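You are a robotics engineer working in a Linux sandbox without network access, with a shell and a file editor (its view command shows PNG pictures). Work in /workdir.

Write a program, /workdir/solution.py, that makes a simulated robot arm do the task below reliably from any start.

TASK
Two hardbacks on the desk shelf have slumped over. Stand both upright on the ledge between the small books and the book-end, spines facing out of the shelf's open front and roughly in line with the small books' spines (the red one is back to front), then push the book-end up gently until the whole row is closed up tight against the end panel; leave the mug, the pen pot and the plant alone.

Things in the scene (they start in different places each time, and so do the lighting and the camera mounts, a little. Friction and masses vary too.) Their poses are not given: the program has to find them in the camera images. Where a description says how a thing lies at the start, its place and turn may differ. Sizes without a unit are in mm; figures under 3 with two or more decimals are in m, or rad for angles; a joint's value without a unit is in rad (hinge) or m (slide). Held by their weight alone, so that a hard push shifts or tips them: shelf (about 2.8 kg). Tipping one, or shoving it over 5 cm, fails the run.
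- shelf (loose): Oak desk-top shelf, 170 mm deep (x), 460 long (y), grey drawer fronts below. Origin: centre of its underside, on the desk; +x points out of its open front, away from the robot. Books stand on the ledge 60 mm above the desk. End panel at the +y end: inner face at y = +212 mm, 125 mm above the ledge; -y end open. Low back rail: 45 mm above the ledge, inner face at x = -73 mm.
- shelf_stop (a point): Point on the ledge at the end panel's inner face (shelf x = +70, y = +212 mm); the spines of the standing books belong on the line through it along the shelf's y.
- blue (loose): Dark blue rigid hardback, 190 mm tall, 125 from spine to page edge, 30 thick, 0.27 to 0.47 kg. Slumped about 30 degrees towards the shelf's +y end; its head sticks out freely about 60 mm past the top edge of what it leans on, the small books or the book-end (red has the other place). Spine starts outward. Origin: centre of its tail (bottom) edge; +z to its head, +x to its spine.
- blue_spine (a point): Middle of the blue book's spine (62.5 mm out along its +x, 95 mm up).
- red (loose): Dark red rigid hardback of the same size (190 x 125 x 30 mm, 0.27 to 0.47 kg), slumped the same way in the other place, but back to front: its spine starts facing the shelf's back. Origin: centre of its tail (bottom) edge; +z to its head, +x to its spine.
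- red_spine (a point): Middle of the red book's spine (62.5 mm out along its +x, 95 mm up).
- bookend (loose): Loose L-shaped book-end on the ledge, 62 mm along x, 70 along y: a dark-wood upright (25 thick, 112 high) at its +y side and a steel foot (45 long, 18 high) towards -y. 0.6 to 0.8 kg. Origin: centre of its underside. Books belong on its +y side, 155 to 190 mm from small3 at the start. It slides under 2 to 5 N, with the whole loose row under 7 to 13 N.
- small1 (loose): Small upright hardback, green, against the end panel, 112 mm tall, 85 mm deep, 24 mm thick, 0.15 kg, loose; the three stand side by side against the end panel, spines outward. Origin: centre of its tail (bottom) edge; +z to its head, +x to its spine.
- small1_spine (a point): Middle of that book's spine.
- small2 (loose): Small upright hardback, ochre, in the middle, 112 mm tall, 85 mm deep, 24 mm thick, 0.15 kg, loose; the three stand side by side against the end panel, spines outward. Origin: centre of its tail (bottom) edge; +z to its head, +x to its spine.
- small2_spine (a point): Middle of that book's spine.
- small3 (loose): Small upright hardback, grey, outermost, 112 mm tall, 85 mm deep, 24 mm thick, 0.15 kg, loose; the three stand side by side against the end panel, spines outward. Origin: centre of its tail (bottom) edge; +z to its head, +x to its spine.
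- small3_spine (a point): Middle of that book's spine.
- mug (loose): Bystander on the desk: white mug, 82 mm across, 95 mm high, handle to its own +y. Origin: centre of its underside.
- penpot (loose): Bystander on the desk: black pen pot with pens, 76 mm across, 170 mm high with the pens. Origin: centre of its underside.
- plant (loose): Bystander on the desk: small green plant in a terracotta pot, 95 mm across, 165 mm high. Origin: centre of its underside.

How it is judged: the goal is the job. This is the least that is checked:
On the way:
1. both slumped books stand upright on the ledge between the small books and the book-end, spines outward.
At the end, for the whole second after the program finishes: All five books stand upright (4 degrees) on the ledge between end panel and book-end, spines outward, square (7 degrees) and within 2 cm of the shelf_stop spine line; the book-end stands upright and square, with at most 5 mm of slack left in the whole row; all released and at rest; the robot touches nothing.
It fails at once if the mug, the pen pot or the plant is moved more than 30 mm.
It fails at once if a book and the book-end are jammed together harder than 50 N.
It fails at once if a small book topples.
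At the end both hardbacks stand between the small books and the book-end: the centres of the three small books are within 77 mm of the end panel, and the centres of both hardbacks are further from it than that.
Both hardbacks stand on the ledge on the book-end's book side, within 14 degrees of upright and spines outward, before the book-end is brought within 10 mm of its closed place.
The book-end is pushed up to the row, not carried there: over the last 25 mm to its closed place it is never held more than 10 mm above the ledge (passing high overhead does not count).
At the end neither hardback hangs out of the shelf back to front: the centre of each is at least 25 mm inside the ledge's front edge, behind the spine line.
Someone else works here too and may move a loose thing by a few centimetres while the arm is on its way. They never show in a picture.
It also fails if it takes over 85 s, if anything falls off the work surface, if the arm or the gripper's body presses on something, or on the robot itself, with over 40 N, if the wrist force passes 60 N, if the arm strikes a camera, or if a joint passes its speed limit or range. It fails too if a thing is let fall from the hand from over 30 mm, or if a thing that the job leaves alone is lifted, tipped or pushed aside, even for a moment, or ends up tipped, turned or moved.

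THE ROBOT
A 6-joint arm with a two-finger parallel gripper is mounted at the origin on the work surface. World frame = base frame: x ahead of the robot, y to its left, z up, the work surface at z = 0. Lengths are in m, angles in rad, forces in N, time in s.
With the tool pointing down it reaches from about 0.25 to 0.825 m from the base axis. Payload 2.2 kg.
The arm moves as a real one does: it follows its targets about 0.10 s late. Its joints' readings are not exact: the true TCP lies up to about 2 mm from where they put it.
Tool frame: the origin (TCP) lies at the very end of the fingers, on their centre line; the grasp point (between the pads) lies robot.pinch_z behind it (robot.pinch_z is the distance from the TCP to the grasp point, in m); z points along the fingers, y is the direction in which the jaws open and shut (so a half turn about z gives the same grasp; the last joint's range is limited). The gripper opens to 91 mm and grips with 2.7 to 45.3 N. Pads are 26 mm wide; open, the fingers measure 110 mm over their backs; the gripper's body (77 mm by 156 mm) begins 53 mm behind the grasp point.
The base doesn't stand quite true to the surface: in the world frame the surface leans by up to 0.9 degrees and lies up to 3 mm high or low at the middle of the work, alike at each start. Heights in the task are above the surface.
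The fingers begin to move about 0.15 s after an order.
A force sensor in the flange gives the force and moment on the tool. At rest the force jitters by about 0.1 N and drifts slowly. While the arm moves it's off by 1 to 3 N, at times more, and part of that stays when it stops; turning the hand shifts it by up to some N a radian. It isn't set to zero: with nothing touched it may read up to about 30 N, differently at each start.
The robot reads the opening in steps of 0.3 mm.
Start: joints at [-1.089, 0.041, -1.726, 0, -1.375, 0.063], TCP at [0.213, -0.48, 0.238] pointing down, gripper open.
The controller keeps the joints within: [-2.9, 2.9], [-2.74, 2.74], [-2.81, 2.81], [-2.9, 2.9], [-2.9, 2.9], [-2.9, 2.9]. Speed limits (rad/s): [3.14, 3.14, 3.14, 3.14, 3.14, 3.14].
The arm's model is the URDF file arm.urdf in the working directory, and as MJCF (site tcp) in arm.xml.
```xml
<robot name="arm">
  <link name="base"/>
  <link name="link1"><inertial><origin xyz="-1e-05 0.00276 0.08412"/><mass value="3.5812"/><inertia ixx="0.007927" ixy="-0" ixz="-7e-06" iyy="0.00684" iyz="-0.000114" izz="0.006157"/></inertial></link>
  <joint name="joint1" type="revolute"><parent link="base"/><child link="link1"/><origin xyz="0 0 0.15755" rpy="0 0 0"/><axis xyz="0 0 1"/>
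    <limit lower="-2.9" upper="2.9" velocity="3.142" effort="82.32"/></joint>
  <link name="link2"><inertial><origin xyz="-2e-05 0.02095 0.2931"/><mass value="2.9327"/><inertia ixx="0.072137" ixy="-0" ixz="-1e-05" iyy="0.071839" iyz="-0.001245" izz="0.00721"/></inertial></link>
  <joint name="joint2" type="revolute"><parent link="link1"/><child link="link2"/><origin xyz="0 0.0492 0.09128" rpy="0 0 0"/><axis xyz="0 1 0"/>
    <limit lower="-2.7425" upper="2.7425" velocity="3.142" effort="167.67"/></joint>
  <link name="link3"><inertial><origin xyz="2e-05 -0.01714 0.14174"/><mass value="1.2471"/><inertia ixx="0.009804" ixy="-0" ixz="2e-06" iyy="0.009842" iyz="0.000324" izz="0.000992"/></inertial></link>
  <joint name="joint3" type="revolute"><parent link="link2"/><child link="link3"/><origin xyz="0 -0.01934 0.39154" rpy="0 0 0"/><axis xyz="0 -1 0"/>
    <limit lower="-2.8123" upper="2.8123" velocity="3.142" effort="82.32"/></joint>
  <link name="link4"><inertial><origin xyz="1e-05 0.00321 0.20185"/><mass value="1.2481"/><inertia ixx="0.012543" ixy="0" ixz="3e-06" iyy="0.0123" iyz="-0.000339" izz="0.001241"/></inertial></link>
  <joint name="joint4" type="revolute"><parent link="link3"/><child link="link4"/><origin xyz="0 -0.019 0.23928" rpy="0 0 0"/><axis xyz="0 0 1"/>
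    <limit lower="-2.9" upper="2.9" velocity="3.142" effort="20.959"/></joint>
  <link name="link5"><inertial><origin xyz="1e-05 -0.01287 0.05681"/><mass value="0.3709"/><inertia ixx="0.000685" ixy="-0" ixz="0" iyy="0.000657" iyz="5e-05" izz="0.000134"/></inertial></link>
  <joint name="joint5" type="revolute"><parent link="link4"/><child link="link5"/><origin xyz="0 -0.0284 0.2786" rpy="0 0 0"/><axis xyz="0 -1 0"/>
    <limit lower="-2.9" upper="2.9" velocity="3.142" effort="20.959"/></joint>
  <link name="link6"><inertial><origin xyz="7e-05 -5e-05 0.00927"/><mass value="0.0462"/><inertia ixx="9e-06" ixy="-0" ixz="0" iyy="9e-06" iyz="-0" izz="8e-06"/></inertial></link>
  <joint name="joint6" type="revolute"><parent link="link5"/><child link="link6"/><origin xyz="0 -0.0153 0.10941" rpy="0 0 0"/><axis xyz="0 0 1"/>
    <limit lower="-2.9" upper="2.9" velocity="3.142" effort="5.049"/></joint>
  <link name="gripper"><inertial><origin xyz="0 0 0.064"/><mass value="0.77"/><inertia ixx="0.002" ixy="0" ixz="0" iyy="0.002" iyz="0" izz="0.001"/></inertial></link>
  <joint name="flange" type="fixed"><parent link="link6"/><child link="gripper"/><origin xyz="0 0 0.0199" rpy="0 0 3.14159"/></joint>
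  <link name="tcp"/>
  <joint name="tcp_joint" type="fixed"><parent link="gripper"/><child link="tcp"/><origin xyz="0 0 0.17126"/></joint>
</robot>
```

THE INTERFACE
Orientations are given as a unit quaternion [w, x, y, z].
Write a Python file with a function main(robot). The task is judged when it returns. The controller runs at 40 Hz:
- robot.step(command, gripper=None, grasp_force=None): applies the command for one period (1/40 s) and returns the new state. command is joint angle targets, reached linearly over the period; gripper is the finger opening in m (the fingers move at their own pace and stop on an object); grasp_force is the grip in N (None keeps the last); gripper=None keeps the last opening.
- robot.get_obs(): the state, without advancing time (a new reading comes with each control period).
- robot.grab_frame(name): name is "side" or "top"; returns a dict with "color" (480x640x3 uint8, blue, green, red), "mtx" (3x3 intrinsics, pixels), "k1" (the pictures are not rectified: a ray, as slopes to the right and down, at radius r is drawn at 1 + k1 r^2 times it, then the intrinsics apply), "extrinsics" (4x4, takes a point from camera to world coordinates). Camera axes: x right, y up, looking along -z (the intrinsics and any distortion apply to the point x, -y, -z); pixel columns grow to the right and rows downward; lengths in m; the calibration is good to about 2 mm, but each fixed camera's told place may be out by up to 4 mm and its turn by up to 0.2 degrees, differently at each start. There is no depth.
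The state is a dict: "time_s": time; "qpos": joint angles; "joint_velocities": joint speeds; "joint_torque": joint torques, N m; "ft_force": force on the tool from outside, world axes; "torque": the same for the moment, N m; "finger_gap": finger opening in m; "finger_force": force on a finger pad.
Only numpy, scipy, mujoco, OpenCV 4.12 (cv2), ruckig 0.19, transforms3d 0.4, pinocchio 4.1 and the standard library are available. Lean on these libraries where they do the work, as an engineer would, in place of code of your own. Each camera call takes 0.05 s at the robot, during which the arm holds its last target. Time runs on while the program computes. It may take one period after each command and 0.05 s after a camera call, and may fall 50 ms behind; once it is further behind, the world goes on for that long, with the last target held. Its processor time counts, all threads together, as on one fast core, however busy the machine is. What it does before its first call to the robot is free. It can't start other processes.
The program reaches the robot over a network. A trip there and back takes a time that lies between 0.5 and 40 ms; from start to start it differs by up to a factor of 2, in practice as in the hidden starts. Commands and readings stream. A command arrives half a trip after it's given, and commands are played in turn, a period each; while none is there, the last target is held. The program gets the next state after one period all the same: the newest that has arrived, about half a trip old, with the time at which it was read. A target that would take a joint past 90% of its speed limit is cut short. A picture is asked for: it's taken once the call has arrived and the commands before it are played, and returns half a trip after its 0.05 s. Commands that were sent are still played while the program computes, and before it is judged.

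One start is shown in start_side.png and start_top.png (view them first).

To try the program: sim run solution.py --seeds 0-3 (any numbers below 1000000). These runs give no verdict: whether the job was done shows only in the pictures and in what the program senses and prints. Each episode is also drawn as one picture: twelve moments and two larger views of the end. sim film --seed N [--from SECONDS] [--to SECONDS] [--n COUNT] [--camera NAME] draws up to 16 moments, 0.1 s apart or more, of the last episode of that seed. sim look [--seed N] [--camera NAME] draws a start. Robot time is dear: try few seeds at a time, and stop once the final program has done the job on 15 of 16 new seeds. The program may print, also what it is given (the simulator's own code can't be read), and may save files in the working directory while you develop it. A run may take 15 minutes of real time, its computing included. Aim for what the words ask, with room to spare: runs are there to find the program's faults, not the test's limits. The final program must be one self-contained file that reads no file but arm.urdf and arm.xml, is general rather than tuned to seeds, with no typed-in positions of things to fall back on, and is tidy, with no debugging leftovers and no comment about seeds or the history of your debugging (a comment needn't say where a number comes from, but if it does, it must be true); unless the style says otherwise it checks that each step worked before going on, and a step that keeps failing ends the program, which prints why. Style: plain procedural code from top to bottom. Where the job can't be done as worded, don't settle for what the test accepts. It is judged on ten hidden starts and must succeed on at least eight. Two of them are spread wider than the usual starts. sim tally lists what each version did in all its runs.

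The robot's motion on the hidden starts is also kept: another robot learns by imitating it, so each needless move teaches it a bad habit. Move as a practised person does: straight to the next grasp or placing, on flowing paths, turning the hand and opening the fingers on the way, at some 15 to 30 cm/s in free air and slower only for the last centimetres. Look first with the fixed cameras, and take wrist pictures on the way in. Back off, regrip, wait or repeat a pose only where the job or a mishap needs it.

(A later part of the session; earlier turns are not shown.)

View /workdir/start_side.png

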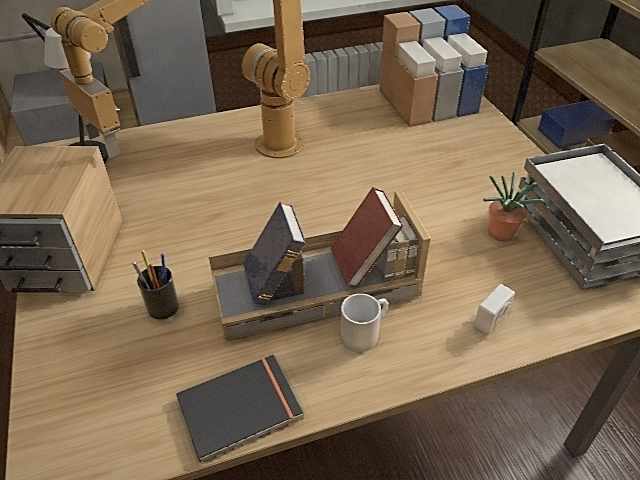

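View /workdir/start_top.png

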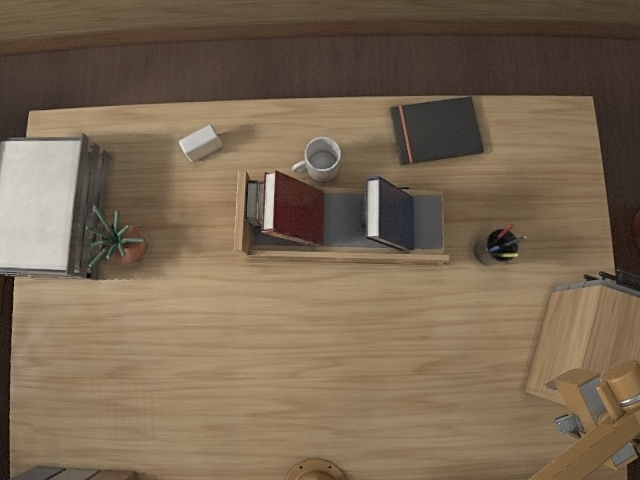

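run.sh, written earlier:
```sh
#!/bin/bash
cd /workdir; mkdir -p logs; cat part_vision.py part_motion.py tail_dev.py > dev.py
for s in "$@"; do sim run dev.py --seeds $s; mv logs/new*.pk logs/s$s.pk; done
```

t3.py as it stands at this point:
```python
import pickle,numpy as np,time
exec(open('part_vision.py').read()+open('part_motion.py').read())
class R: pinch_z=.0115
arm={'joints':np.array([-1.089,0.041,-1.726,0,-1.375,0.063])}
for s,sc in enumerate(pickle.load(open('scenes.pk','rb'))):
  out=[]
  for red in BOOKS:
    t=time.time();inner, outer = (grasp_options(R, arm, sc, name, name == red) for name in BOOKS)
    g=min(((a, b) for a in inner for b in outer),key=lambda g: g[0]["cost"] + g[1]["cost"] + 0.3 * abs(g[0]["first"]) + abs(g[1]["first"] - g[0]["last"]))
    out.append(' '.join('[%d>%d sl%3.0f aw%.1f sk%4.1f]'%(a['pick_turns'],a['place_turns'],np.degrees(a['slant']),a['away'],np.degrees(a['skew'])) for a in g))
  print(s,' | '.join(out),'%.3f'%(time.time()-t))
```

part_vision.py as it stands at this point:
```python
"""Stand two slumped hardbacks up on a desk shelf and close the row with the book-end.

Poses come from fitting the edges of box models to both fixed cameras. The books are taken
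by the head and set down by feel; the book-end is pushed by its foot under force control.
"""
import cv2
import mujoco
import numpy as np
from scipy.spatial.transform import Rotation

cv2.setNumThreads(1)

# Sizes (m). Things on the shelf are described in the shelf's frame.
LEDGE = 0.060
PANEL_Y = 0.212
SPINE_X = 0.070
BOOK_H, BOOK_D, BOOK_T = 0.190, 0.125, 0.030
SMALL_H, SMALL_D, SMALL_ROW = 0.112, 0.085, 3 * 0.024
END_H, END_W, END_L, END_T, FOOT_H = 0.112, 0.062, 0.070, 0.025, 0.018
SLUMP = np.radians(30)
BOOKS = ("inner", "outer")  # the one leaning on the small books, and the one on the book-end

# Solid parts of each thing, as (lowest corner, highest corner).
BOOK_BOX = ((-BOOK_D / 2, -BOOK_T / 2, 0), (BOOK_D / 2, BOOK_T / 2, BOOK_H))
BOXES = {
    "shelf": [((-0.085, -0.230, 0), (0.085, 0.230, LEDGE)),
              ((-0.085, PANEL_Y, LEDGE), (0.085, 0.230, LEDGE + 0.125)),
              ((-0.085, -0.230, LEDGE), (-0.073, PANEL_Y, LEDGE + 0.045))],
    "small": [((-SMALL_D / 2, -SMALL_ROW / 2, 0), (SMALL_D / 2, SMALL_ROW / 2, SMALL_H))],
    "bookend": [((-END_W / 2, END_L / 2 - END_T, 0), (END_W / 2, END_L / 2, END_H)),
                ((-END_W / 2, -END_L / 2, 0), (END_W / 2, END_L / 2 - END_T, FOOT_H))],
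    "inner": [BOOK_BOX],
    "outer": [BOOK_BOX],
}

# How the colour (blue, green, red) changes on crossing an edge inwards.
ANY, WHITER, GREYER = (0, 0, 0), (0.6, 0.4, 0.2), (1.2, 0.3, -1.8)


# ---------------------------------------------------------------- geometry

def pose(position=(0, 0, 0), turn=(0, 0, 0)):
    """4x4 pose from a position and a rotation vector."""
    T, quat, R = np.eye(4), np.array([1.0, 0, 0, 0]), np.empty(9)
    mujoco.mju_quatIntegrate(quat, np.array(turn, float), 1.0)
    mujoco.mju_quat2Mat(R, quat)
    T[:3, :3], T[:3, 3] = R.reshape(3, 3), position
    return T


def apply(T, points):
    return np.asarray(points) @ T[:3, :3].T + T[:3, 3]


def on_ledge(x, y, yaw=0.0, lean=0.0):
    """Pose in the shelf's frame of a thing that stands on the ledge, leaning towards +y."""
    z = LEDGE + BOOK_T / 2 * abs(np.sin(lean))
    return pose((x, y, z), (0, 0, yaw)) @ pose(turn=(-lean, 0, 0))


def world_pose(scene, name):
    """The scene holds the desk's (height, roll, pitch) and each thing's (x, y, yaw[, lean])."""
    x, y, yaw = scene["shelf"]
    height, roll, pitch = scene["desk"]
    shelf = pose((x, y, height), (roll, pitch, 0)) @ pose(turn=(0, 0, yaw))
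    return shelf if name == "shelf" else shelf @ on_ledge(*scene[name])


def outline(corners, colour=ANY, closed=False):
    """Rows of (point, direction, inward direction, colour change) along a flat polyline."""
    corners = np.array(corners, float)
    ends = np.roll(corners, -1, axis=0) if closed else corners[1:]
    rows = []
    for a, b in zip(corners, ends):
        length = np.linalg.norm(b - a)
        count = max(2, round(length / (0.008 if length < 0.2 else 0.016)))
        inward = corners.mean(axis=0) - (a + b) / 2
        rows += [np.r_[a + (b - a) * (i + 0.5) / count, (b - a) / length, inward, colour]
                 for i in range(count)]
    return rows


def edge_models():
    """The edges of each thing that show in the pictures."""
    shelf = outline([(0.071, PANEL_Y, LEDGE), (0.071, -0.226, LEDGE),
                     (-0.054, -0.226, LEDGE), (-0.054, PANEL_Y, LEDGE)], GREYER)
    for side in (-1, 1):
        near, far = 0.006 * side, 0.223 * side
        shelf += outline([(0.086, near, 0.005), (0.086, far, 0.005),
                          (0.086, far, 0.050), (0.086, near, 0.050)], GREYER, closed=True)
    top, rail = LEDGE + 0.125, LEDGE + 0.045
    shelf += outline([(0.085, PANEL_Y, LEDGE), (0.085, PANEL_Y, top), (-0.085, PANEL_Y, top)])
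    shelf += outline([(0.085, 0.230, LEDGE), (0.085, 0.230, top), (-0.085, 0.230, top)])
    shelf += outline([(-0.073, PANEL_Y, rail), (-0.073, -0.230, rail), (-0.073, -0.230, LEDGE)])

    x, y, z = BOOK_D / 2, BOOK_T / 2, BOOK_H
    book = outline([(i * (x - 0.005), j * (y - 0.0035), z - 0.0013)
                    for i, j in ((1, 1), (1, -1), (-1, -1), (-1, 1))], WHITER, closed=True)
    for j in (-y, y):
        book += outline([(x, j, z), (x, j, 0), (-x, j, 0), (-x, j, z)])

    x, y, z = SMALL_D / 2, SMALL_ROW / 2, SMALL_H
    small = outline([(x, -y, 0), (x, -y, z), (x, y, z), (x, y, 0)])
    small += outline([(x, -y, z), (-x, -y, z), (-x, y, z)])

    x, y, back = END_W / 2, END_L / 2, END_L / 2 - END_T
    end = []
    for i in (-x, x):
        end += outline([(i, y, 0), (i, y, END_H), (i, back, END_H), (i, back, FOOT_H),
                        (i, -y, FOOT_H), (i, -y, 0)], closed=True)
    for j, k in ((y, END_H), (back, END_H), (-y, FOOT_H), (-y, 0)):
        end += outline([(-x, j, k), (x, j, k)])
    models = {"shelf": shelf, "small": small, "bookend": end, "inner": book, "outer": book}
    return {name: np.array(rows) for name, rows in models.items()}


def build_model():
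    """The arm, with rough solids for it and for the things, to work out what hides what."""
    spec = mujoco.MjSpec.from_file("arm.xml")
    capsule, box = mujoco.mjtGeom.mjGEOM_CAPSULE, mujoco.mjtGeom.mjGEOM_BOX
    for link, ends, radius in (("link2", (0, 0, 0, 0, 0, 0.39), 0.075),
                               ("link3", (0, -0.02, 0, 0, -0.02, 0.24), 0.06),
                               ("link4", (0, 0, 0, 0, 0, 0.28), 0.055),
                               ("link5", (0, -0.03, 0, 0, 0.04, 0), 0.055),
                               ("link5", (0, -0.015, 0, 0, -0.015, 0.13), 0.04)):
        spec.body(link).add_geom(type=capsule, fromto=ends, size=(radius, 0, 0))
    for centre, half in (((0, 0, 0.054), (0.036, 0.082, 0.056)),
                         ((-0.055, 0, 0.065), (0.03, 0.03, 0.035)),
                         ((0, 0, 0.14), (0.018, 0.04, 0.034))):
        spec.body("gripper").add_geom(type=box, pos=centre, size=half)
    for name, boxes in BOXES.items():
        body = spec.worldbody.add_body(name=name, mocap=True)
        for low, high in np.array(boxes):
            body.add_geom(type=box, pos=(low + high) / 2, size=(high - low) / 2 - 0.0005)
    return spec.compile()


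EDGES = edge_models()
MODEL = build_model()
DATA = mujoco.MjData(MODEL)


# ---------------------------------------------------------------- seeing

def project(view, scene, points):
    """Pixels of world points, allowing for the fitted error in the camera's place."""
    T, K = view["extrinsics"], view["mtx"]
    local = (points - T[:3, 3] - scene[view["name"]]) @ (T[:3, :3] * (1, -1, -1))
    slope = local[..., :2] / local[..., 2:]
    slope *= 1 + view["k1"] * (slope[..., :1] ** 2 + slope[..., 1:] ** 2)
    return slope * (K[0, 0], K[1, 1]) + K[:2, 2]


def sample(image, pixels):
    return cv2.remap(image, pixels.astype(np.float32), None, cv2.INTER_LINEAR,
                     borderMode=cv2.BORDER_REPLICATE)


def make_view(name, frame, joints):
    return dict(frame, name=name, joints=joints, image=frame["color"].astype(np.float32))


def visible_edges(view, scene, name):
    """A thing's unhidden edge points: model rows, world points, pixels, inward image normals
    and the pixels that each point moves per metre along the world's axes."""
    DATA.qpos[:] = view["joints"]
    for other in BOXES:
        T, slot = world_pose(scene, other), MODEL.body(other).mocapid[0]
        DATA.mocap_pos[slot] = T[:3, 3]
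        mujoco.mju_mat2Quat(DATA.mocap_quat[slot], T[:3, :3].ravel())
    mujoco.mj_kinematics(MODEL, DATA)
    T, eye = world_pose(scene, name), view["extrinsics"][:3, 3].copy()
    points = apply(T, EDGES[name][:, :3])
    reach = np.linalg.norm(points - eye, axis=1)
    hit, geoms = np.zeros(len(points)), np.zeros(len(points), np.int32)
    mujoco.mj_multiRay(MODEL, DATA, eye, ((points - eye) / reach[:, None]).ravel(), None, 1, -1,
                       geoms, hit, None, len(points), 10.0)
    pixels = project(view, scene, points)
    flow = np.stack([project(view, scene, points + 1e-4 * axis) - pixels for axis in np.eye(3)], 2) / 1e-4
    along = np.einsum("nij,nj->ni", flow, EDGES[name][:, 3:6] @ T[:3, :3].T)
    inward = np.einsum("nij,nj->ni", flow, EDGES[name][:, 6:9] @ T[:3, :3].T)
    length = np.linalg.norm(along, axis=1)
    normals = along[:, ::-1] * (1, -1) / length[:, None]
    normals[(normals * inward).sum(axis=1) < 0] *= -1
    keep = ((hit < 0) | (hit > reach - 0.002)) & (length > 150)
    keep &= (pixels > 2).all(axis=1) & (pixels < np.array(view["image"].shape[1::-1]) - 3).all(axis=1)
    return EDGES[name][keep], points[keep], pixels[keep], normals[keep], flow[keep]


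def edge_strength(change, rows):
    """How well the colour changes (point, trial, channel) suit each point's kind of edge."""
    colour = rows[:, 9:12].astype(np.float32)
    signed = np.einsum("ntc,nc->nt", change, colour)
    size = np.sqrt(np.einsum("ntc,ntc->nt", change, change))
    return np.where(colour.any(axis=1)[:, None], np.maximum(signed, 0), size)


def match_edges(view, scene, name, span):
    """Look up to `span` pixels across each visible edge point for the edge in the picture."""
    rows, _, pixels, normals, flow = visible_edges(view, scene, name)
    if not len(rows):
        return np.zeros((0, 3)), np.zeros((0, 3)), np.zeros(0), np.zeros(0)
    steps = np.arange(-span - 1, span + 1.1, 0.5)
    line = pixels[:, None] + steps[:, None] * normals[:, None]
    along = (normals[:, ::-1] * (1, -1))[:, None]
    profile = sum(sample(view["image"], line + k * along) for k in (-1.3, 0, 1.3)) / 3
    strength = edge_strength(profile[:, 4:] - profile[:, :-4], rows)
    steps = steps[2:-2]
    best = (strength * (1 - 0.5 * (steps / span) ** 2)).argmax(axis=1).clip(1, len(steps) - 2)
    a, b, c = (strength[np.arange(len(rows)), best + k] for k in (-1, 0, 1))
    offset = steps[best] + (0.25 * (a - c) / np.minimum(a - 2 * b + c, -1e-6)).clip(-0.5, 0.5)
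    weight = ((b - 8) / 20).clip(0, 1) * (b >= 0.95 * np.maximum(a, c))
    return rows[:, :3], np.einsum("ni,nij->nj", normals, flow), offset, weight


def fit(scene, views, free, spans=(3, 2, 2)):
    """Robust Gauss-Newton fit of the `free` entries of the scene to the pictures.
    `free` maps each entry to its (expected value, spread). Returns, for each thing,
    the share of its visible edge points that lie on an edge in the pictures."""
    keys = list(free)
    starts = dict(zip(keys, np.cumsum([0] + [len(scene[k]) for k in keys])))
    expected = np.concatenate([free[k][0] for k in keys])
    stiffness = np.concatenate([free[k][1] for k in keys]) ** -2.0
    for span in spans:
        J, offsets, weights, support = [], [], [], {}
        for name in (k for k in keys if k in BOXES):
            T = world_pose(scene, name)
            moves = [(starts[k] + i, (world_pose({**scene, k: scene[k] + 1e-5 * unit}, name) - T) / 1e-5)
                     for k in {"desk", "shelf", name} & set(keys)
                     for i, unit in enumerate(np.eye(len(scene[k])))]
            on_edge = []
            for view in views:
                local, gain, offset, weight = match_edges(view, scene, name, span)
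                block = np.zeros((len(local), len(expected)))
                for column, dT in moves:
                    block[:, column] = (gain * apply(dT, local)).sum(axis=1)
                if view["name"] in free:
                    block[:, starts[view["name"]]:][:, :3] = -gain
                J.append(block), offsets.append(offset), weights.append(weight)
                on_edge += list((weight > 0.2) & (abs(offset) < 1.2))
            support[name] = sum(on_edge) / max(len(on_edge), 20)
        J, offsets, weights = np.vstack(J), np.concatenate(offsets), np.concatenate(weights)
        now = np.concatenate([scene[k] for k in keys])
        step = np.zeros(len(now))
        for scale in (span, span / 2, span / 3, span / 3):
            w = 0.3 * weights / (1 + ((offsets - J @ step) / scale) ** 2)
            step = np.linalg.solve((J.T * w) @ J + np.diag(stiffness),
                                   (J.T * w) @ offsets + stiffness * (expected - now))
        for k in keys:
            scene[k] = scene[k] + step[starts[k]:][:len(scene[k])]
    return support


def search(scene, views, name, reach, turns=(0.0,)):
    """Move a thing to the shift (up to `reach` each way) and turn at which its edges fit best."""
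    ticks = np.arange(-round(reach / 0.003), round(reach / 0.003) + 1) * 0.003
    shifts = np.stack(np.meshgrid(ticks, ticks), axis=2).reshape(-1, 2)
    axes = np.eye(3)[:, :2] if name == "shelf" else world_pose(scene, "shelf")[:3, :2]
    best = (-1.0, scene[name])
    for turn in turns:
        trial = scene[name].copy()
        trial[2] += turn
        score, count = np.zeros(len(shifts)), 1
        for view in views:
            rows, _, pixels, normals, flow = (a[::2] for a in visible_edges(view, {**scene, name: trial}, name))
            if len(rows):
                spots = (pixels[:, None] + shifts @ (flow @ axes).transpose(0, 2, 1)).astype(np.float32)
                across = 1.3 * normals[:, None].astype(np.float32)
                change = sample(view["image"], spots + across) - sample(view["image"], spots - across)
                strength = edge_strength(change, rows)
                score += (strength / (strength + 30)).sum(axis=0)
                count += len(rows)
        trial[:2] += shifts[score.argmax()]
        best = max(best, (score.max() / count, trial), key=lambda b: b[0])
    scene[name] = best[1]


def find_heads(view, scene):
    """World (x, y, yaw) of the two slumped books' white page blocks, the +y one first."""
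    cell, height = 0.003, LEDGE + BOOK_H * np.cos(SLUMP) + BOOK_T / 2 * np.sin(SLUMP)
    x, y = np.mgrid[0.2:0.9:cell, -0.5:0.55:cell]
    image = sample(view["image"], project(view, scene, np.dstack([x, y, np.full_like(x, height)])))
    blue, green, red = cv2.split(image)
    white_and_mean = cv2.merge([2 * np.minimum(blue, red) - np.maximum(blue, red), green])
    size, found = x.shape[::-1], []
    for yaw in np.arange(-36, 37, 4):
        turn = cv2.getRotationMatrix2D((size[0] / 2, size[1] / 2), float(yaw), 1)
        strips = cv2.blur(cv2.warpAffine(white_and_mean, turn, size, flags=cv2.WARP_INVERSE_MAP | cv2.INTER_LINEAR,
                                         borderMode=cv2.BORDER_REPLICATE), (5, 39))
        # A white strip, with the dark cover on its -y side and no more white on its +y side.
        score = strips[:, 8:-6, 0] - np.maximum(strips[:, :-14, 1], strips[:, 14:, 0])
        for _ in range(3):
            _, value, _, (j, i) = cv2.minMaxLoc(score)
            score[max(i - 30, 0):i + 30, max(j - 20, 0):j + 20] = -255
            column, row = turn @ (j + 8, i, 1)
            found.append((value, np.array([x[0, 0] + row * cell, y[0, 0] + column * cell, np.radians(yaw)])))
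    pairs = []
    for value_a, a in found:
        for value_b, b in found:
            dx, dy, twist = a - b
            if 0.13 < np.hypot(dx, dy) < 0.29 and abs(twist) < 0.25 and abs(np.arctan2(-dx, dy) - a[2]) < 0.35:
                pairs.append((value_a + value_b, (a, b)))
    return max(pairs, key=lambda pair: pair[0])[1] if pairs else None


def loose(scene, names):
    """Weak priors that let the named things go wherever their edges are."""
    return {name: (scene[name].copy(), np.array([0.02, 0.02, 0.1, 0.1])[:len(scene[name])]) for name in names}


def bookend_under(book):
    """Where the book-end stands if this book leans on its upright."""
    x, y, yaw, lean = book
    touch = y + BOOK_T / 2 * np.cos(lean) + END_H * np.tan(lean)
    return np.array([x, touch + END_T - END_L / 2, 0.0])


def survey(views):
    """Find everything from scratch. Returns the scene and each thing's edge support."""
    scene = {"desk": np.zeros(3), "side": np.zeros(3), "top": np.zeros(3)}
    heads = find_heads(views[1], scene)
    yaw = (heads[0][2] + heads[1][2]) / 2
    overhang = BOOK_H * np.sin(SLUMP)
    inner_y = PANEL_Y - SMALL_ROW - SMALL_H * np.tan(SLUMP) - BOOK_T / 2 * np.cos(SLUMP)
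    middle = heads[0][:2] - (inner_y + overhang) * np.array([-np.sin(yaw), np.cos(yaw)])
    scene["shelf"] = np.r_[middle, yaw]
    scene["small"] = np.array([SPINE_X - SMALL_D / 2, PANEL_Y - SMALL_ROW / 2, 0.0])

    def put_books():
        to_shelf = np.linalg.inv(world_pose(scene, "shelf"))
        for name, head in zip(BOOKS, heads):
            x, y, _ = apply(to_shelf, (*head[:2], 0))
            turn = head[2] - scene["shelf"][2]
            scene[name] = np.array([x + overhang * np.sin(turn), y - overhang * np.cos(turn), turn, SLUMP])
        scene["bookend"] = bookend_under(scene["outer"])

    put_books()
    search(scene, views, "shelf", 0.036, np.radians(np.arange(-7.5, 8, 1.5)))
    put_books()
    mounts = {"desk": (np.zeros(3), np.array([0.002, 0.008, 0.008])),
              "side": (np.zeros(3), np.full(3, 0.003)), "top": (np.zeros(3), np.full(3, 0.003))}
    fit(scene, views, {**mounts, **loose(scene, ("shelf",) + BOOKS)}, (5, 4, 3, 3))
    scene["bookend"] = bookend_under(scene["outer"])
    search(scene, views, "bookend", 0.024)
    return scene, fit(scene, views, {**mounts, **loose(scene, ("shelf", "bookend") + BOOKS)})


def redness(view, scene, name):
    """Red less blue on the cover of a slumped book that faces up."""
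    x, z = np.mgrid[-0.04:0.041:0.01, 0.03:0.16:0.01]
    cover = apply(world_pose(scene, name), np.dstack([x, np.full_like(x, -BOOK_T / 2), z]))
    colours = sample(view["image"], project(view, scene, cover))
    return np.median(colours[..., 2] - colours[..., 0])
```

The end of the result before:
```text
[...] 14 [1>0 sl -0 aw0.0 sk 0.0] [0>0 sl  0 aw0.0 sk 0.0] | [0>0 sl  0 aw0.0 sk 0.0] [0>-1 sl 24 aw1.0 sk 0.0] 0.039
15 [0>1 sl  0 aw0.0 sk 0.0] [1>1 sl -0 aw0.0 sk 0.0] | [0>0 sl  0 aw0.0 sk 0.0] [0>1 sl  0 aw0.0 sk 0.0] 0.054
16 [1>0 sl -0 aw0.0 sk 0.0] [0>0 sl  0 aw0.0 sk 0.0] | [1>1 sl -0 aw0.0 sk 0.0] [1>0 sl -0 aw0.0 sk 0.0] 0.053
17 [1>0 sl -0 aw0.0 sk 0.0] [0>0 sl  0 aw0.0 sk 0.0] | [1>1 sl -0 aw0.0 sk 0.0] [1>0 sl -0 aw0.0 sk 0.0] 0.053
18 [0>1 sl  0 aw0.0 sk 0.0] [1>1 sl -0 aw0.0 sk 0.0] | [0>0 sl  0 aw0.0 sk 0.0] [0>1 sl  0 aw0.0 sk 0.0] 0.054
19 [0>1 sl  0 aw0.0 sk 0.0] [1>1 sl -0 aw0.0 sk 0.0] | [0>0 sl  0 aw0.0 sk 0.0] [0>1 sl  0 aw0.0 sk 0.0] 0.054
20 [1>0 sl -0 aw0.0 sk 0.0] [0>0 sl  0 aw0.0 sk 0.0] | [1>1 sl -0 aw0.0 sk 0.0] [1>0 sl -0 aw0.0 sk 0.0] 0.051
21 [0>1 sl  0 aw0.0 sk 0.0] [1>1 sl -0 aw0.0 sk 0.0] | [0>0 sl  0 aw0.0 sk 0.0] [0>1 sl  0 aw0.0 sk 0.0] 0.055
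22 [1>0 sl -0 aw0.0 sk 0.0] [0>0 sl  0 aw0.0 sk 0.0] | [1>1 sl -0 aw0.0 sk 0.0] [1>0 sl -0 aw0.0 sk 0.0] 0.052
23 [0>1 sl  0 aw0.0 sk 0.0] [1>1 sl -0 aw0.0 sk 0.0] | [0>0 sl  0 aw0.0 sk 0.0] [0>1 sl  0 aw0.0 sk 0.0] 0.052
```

```bash
cd /workdir; python3 - <<'E'
s=open('part_vision.py').read()
s=s.replace('''(up to `reach` each way)''','''(up to `reach` along x and y)''')
s=s.replace('''    ticks = np.arange(-round(reach / 0.003), round(reach / 0.003) + 1) * 0.003
    shifts = np.stack(np.meshgrid(ticks, ticks), axis=2).reshape(-1, 2)''','''    ticks = [np.arange(-round(r / 0.003), round(r / 0.003) + 1) * 0.003 for r in reach]
    shifts = np.stack(np.meshgrid(*ticks), axis=2).reshape(-1, 2)''')
s=s.replace('"shelf", 0.036,','"shelf", (0.036, 0.036),').replace('"bookend", 0.024)','"bookend", (0.045, 0.006))')
s=s.replace('''    return np.array([x, touch + END_T - END_L / 2, 0.0])''','''    return np.array([x + 0.01, touch + END_T - END_L / 2, 0.0])''')
open('part_vision.py','w').write(s)
E
./run.sh 3; ls pics
```

```text
seed 3: ran (23.65 s, 0.27 s of it while the program computed)
  peaks (forces smoothed over 0.04 s; joint_speed as a share of its limit): {'wrist_N': 18.37, 'joint_speed': 0.85}
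  printed:
    0.00 survey she[466.0,-36.8,2.5] inn[0.3,61.2,-0.5,29.8] out[8.8,-130.2,-0.5,29.3] boo[30.0,-63.6,0.4] {shelf=0.815 bookend=0.833 inner=0.938 outer=0.911}
    0.00 outer ({pick_tu=0 place_t=0 slant=0 skew=0 away=0 first=0.623 last=0.193 cost=0},{pick_tu=1 place_t=0 slant=-0 skew=0 away=0 first=-2.84 last=0.0883 cost=0})
    0.00 approach
    3.14 look she[465.9,-36.8,2.5] inn[0.4,61.2,-0.6,29.9] out[8.8,-130.2,-0.5,29.3] boo[30.0,-63.6,0.4] {shelf=0.813 inner=0.95}
    4.17 close
    4.87 carry 0.03
    6.59 touch -0.00172
    7.09 approach
    9.27 look she[465.9,-36.9,2.5] inn[7.5,117.0,0.0,0.0] out[9.0,-130.4,-0.5,29.6] boo[30.0,-63.6,0.4] {shelf=0.825 outer=0.919}
    10.29 close
    10.99 carry 0.03
    14.49 touch -0.00117
    14.99 to bookend
    16.84 look she[466.0,-36.7,2.4] inn[8.0,118.0,0.2,-0.5] out[12.7,62.4,0.5,-0.2] boo[31.4,-64.2,-0.1] {shelf=0.824 bookend=0.795 inner=0.902 outer=0.709}
    16.84 push 0.109
    20.78 pushed False 0.00543
    22.16 look she[465.8,-36.7,2.4] inn[7.5,123.4,0.2,-0.1] out[14.3,94.2,-0.3,-0.4] boo[32.8,44.6,-0.3] {shelf=0.816 bookend=0.792 inner=0.957 outer=0.871}
seed 3 drawn, picture: /workdir/pics/film_27_3.png
1 run
film_27_3.png
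```

View /workdir/pics/film_27_3.png

```bash
cd /workdir; cat > plot.py <<'E'
import pickle,sys,numpy as np,cv2,kin
L=pickle.load(open(f'logs/s{sys.argv[1]}.pk','rb'));st=L['steps']
t=np.array([s[2]['time_s'] for s in st]);F=np.array([s[2]['ft_force'] for s in st]);F-=F[0]
P=np.array([kin.fk(s[2]['qpos'])[0] for s in st]);C=np.array([kin.fk(s[0])[0] for s in st])
v=np.linalg.norm(np.gradient(C,axis=0),axis=1)*40;gap=np.array([s[2]['finger_gap'] for s in st]);ff=np.array([s[2]['finger_force'] for s in st])
t0,t1=(float(sys.argv[2]),float(sys.argv[3])) if len(sys.argv)>2 else (0,t[-1])
m=(t>=t0)&(t<=t1)
def panel(Y,name):
    im=np.full((230,1700,3),255,np.uint8);Y=np.atleast_2d(Y.T).T[m];lo,hi=Y.min(),Y.max()
    for x in np.arange(np.ceil(t0),t1): X=int(50+(x-t0)/(t1-t0)*1640);cv2.line(im,(X,0),(X,230),(220,220,220));cv2.putText(im,'%d'%x,(X,228),0,.4,0)
    for y in np.linspace(lo,hi,6): Yp=int(215-(y-lo)/(hi-lo)*205);cv2.line(im,(45,Yp),(1700,Yp),(230,230,230));cv2.putText(im,'%.3g'%y,(0,Yp),0,.4,0)
    for k in range(Y.shape[1]): cv2.polylines(im,[np.c_[50+(t[m]-t0)/(t1-t0)*1640,215-(Y[:,k]-lo)/(hi-lo)*205].astype(np.int32)],False,[(0,0,255),(0,160,0),(255,0,0)][k],1,cv2.LINE_AA)
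    cv2.putText(im,name,(60,15),0,.5,0);return im
cv2.imwrite('z1.png',np.vstack([panel(F,'F'),panel(v,'speed'),panel(np.c_[gap*1000,ff],'gap,ff'),panel((P-C)*1000,'track err'),panel(P[:,2],'z')]))
E
python3 plot.py 3
```

View /workdir/z1.png

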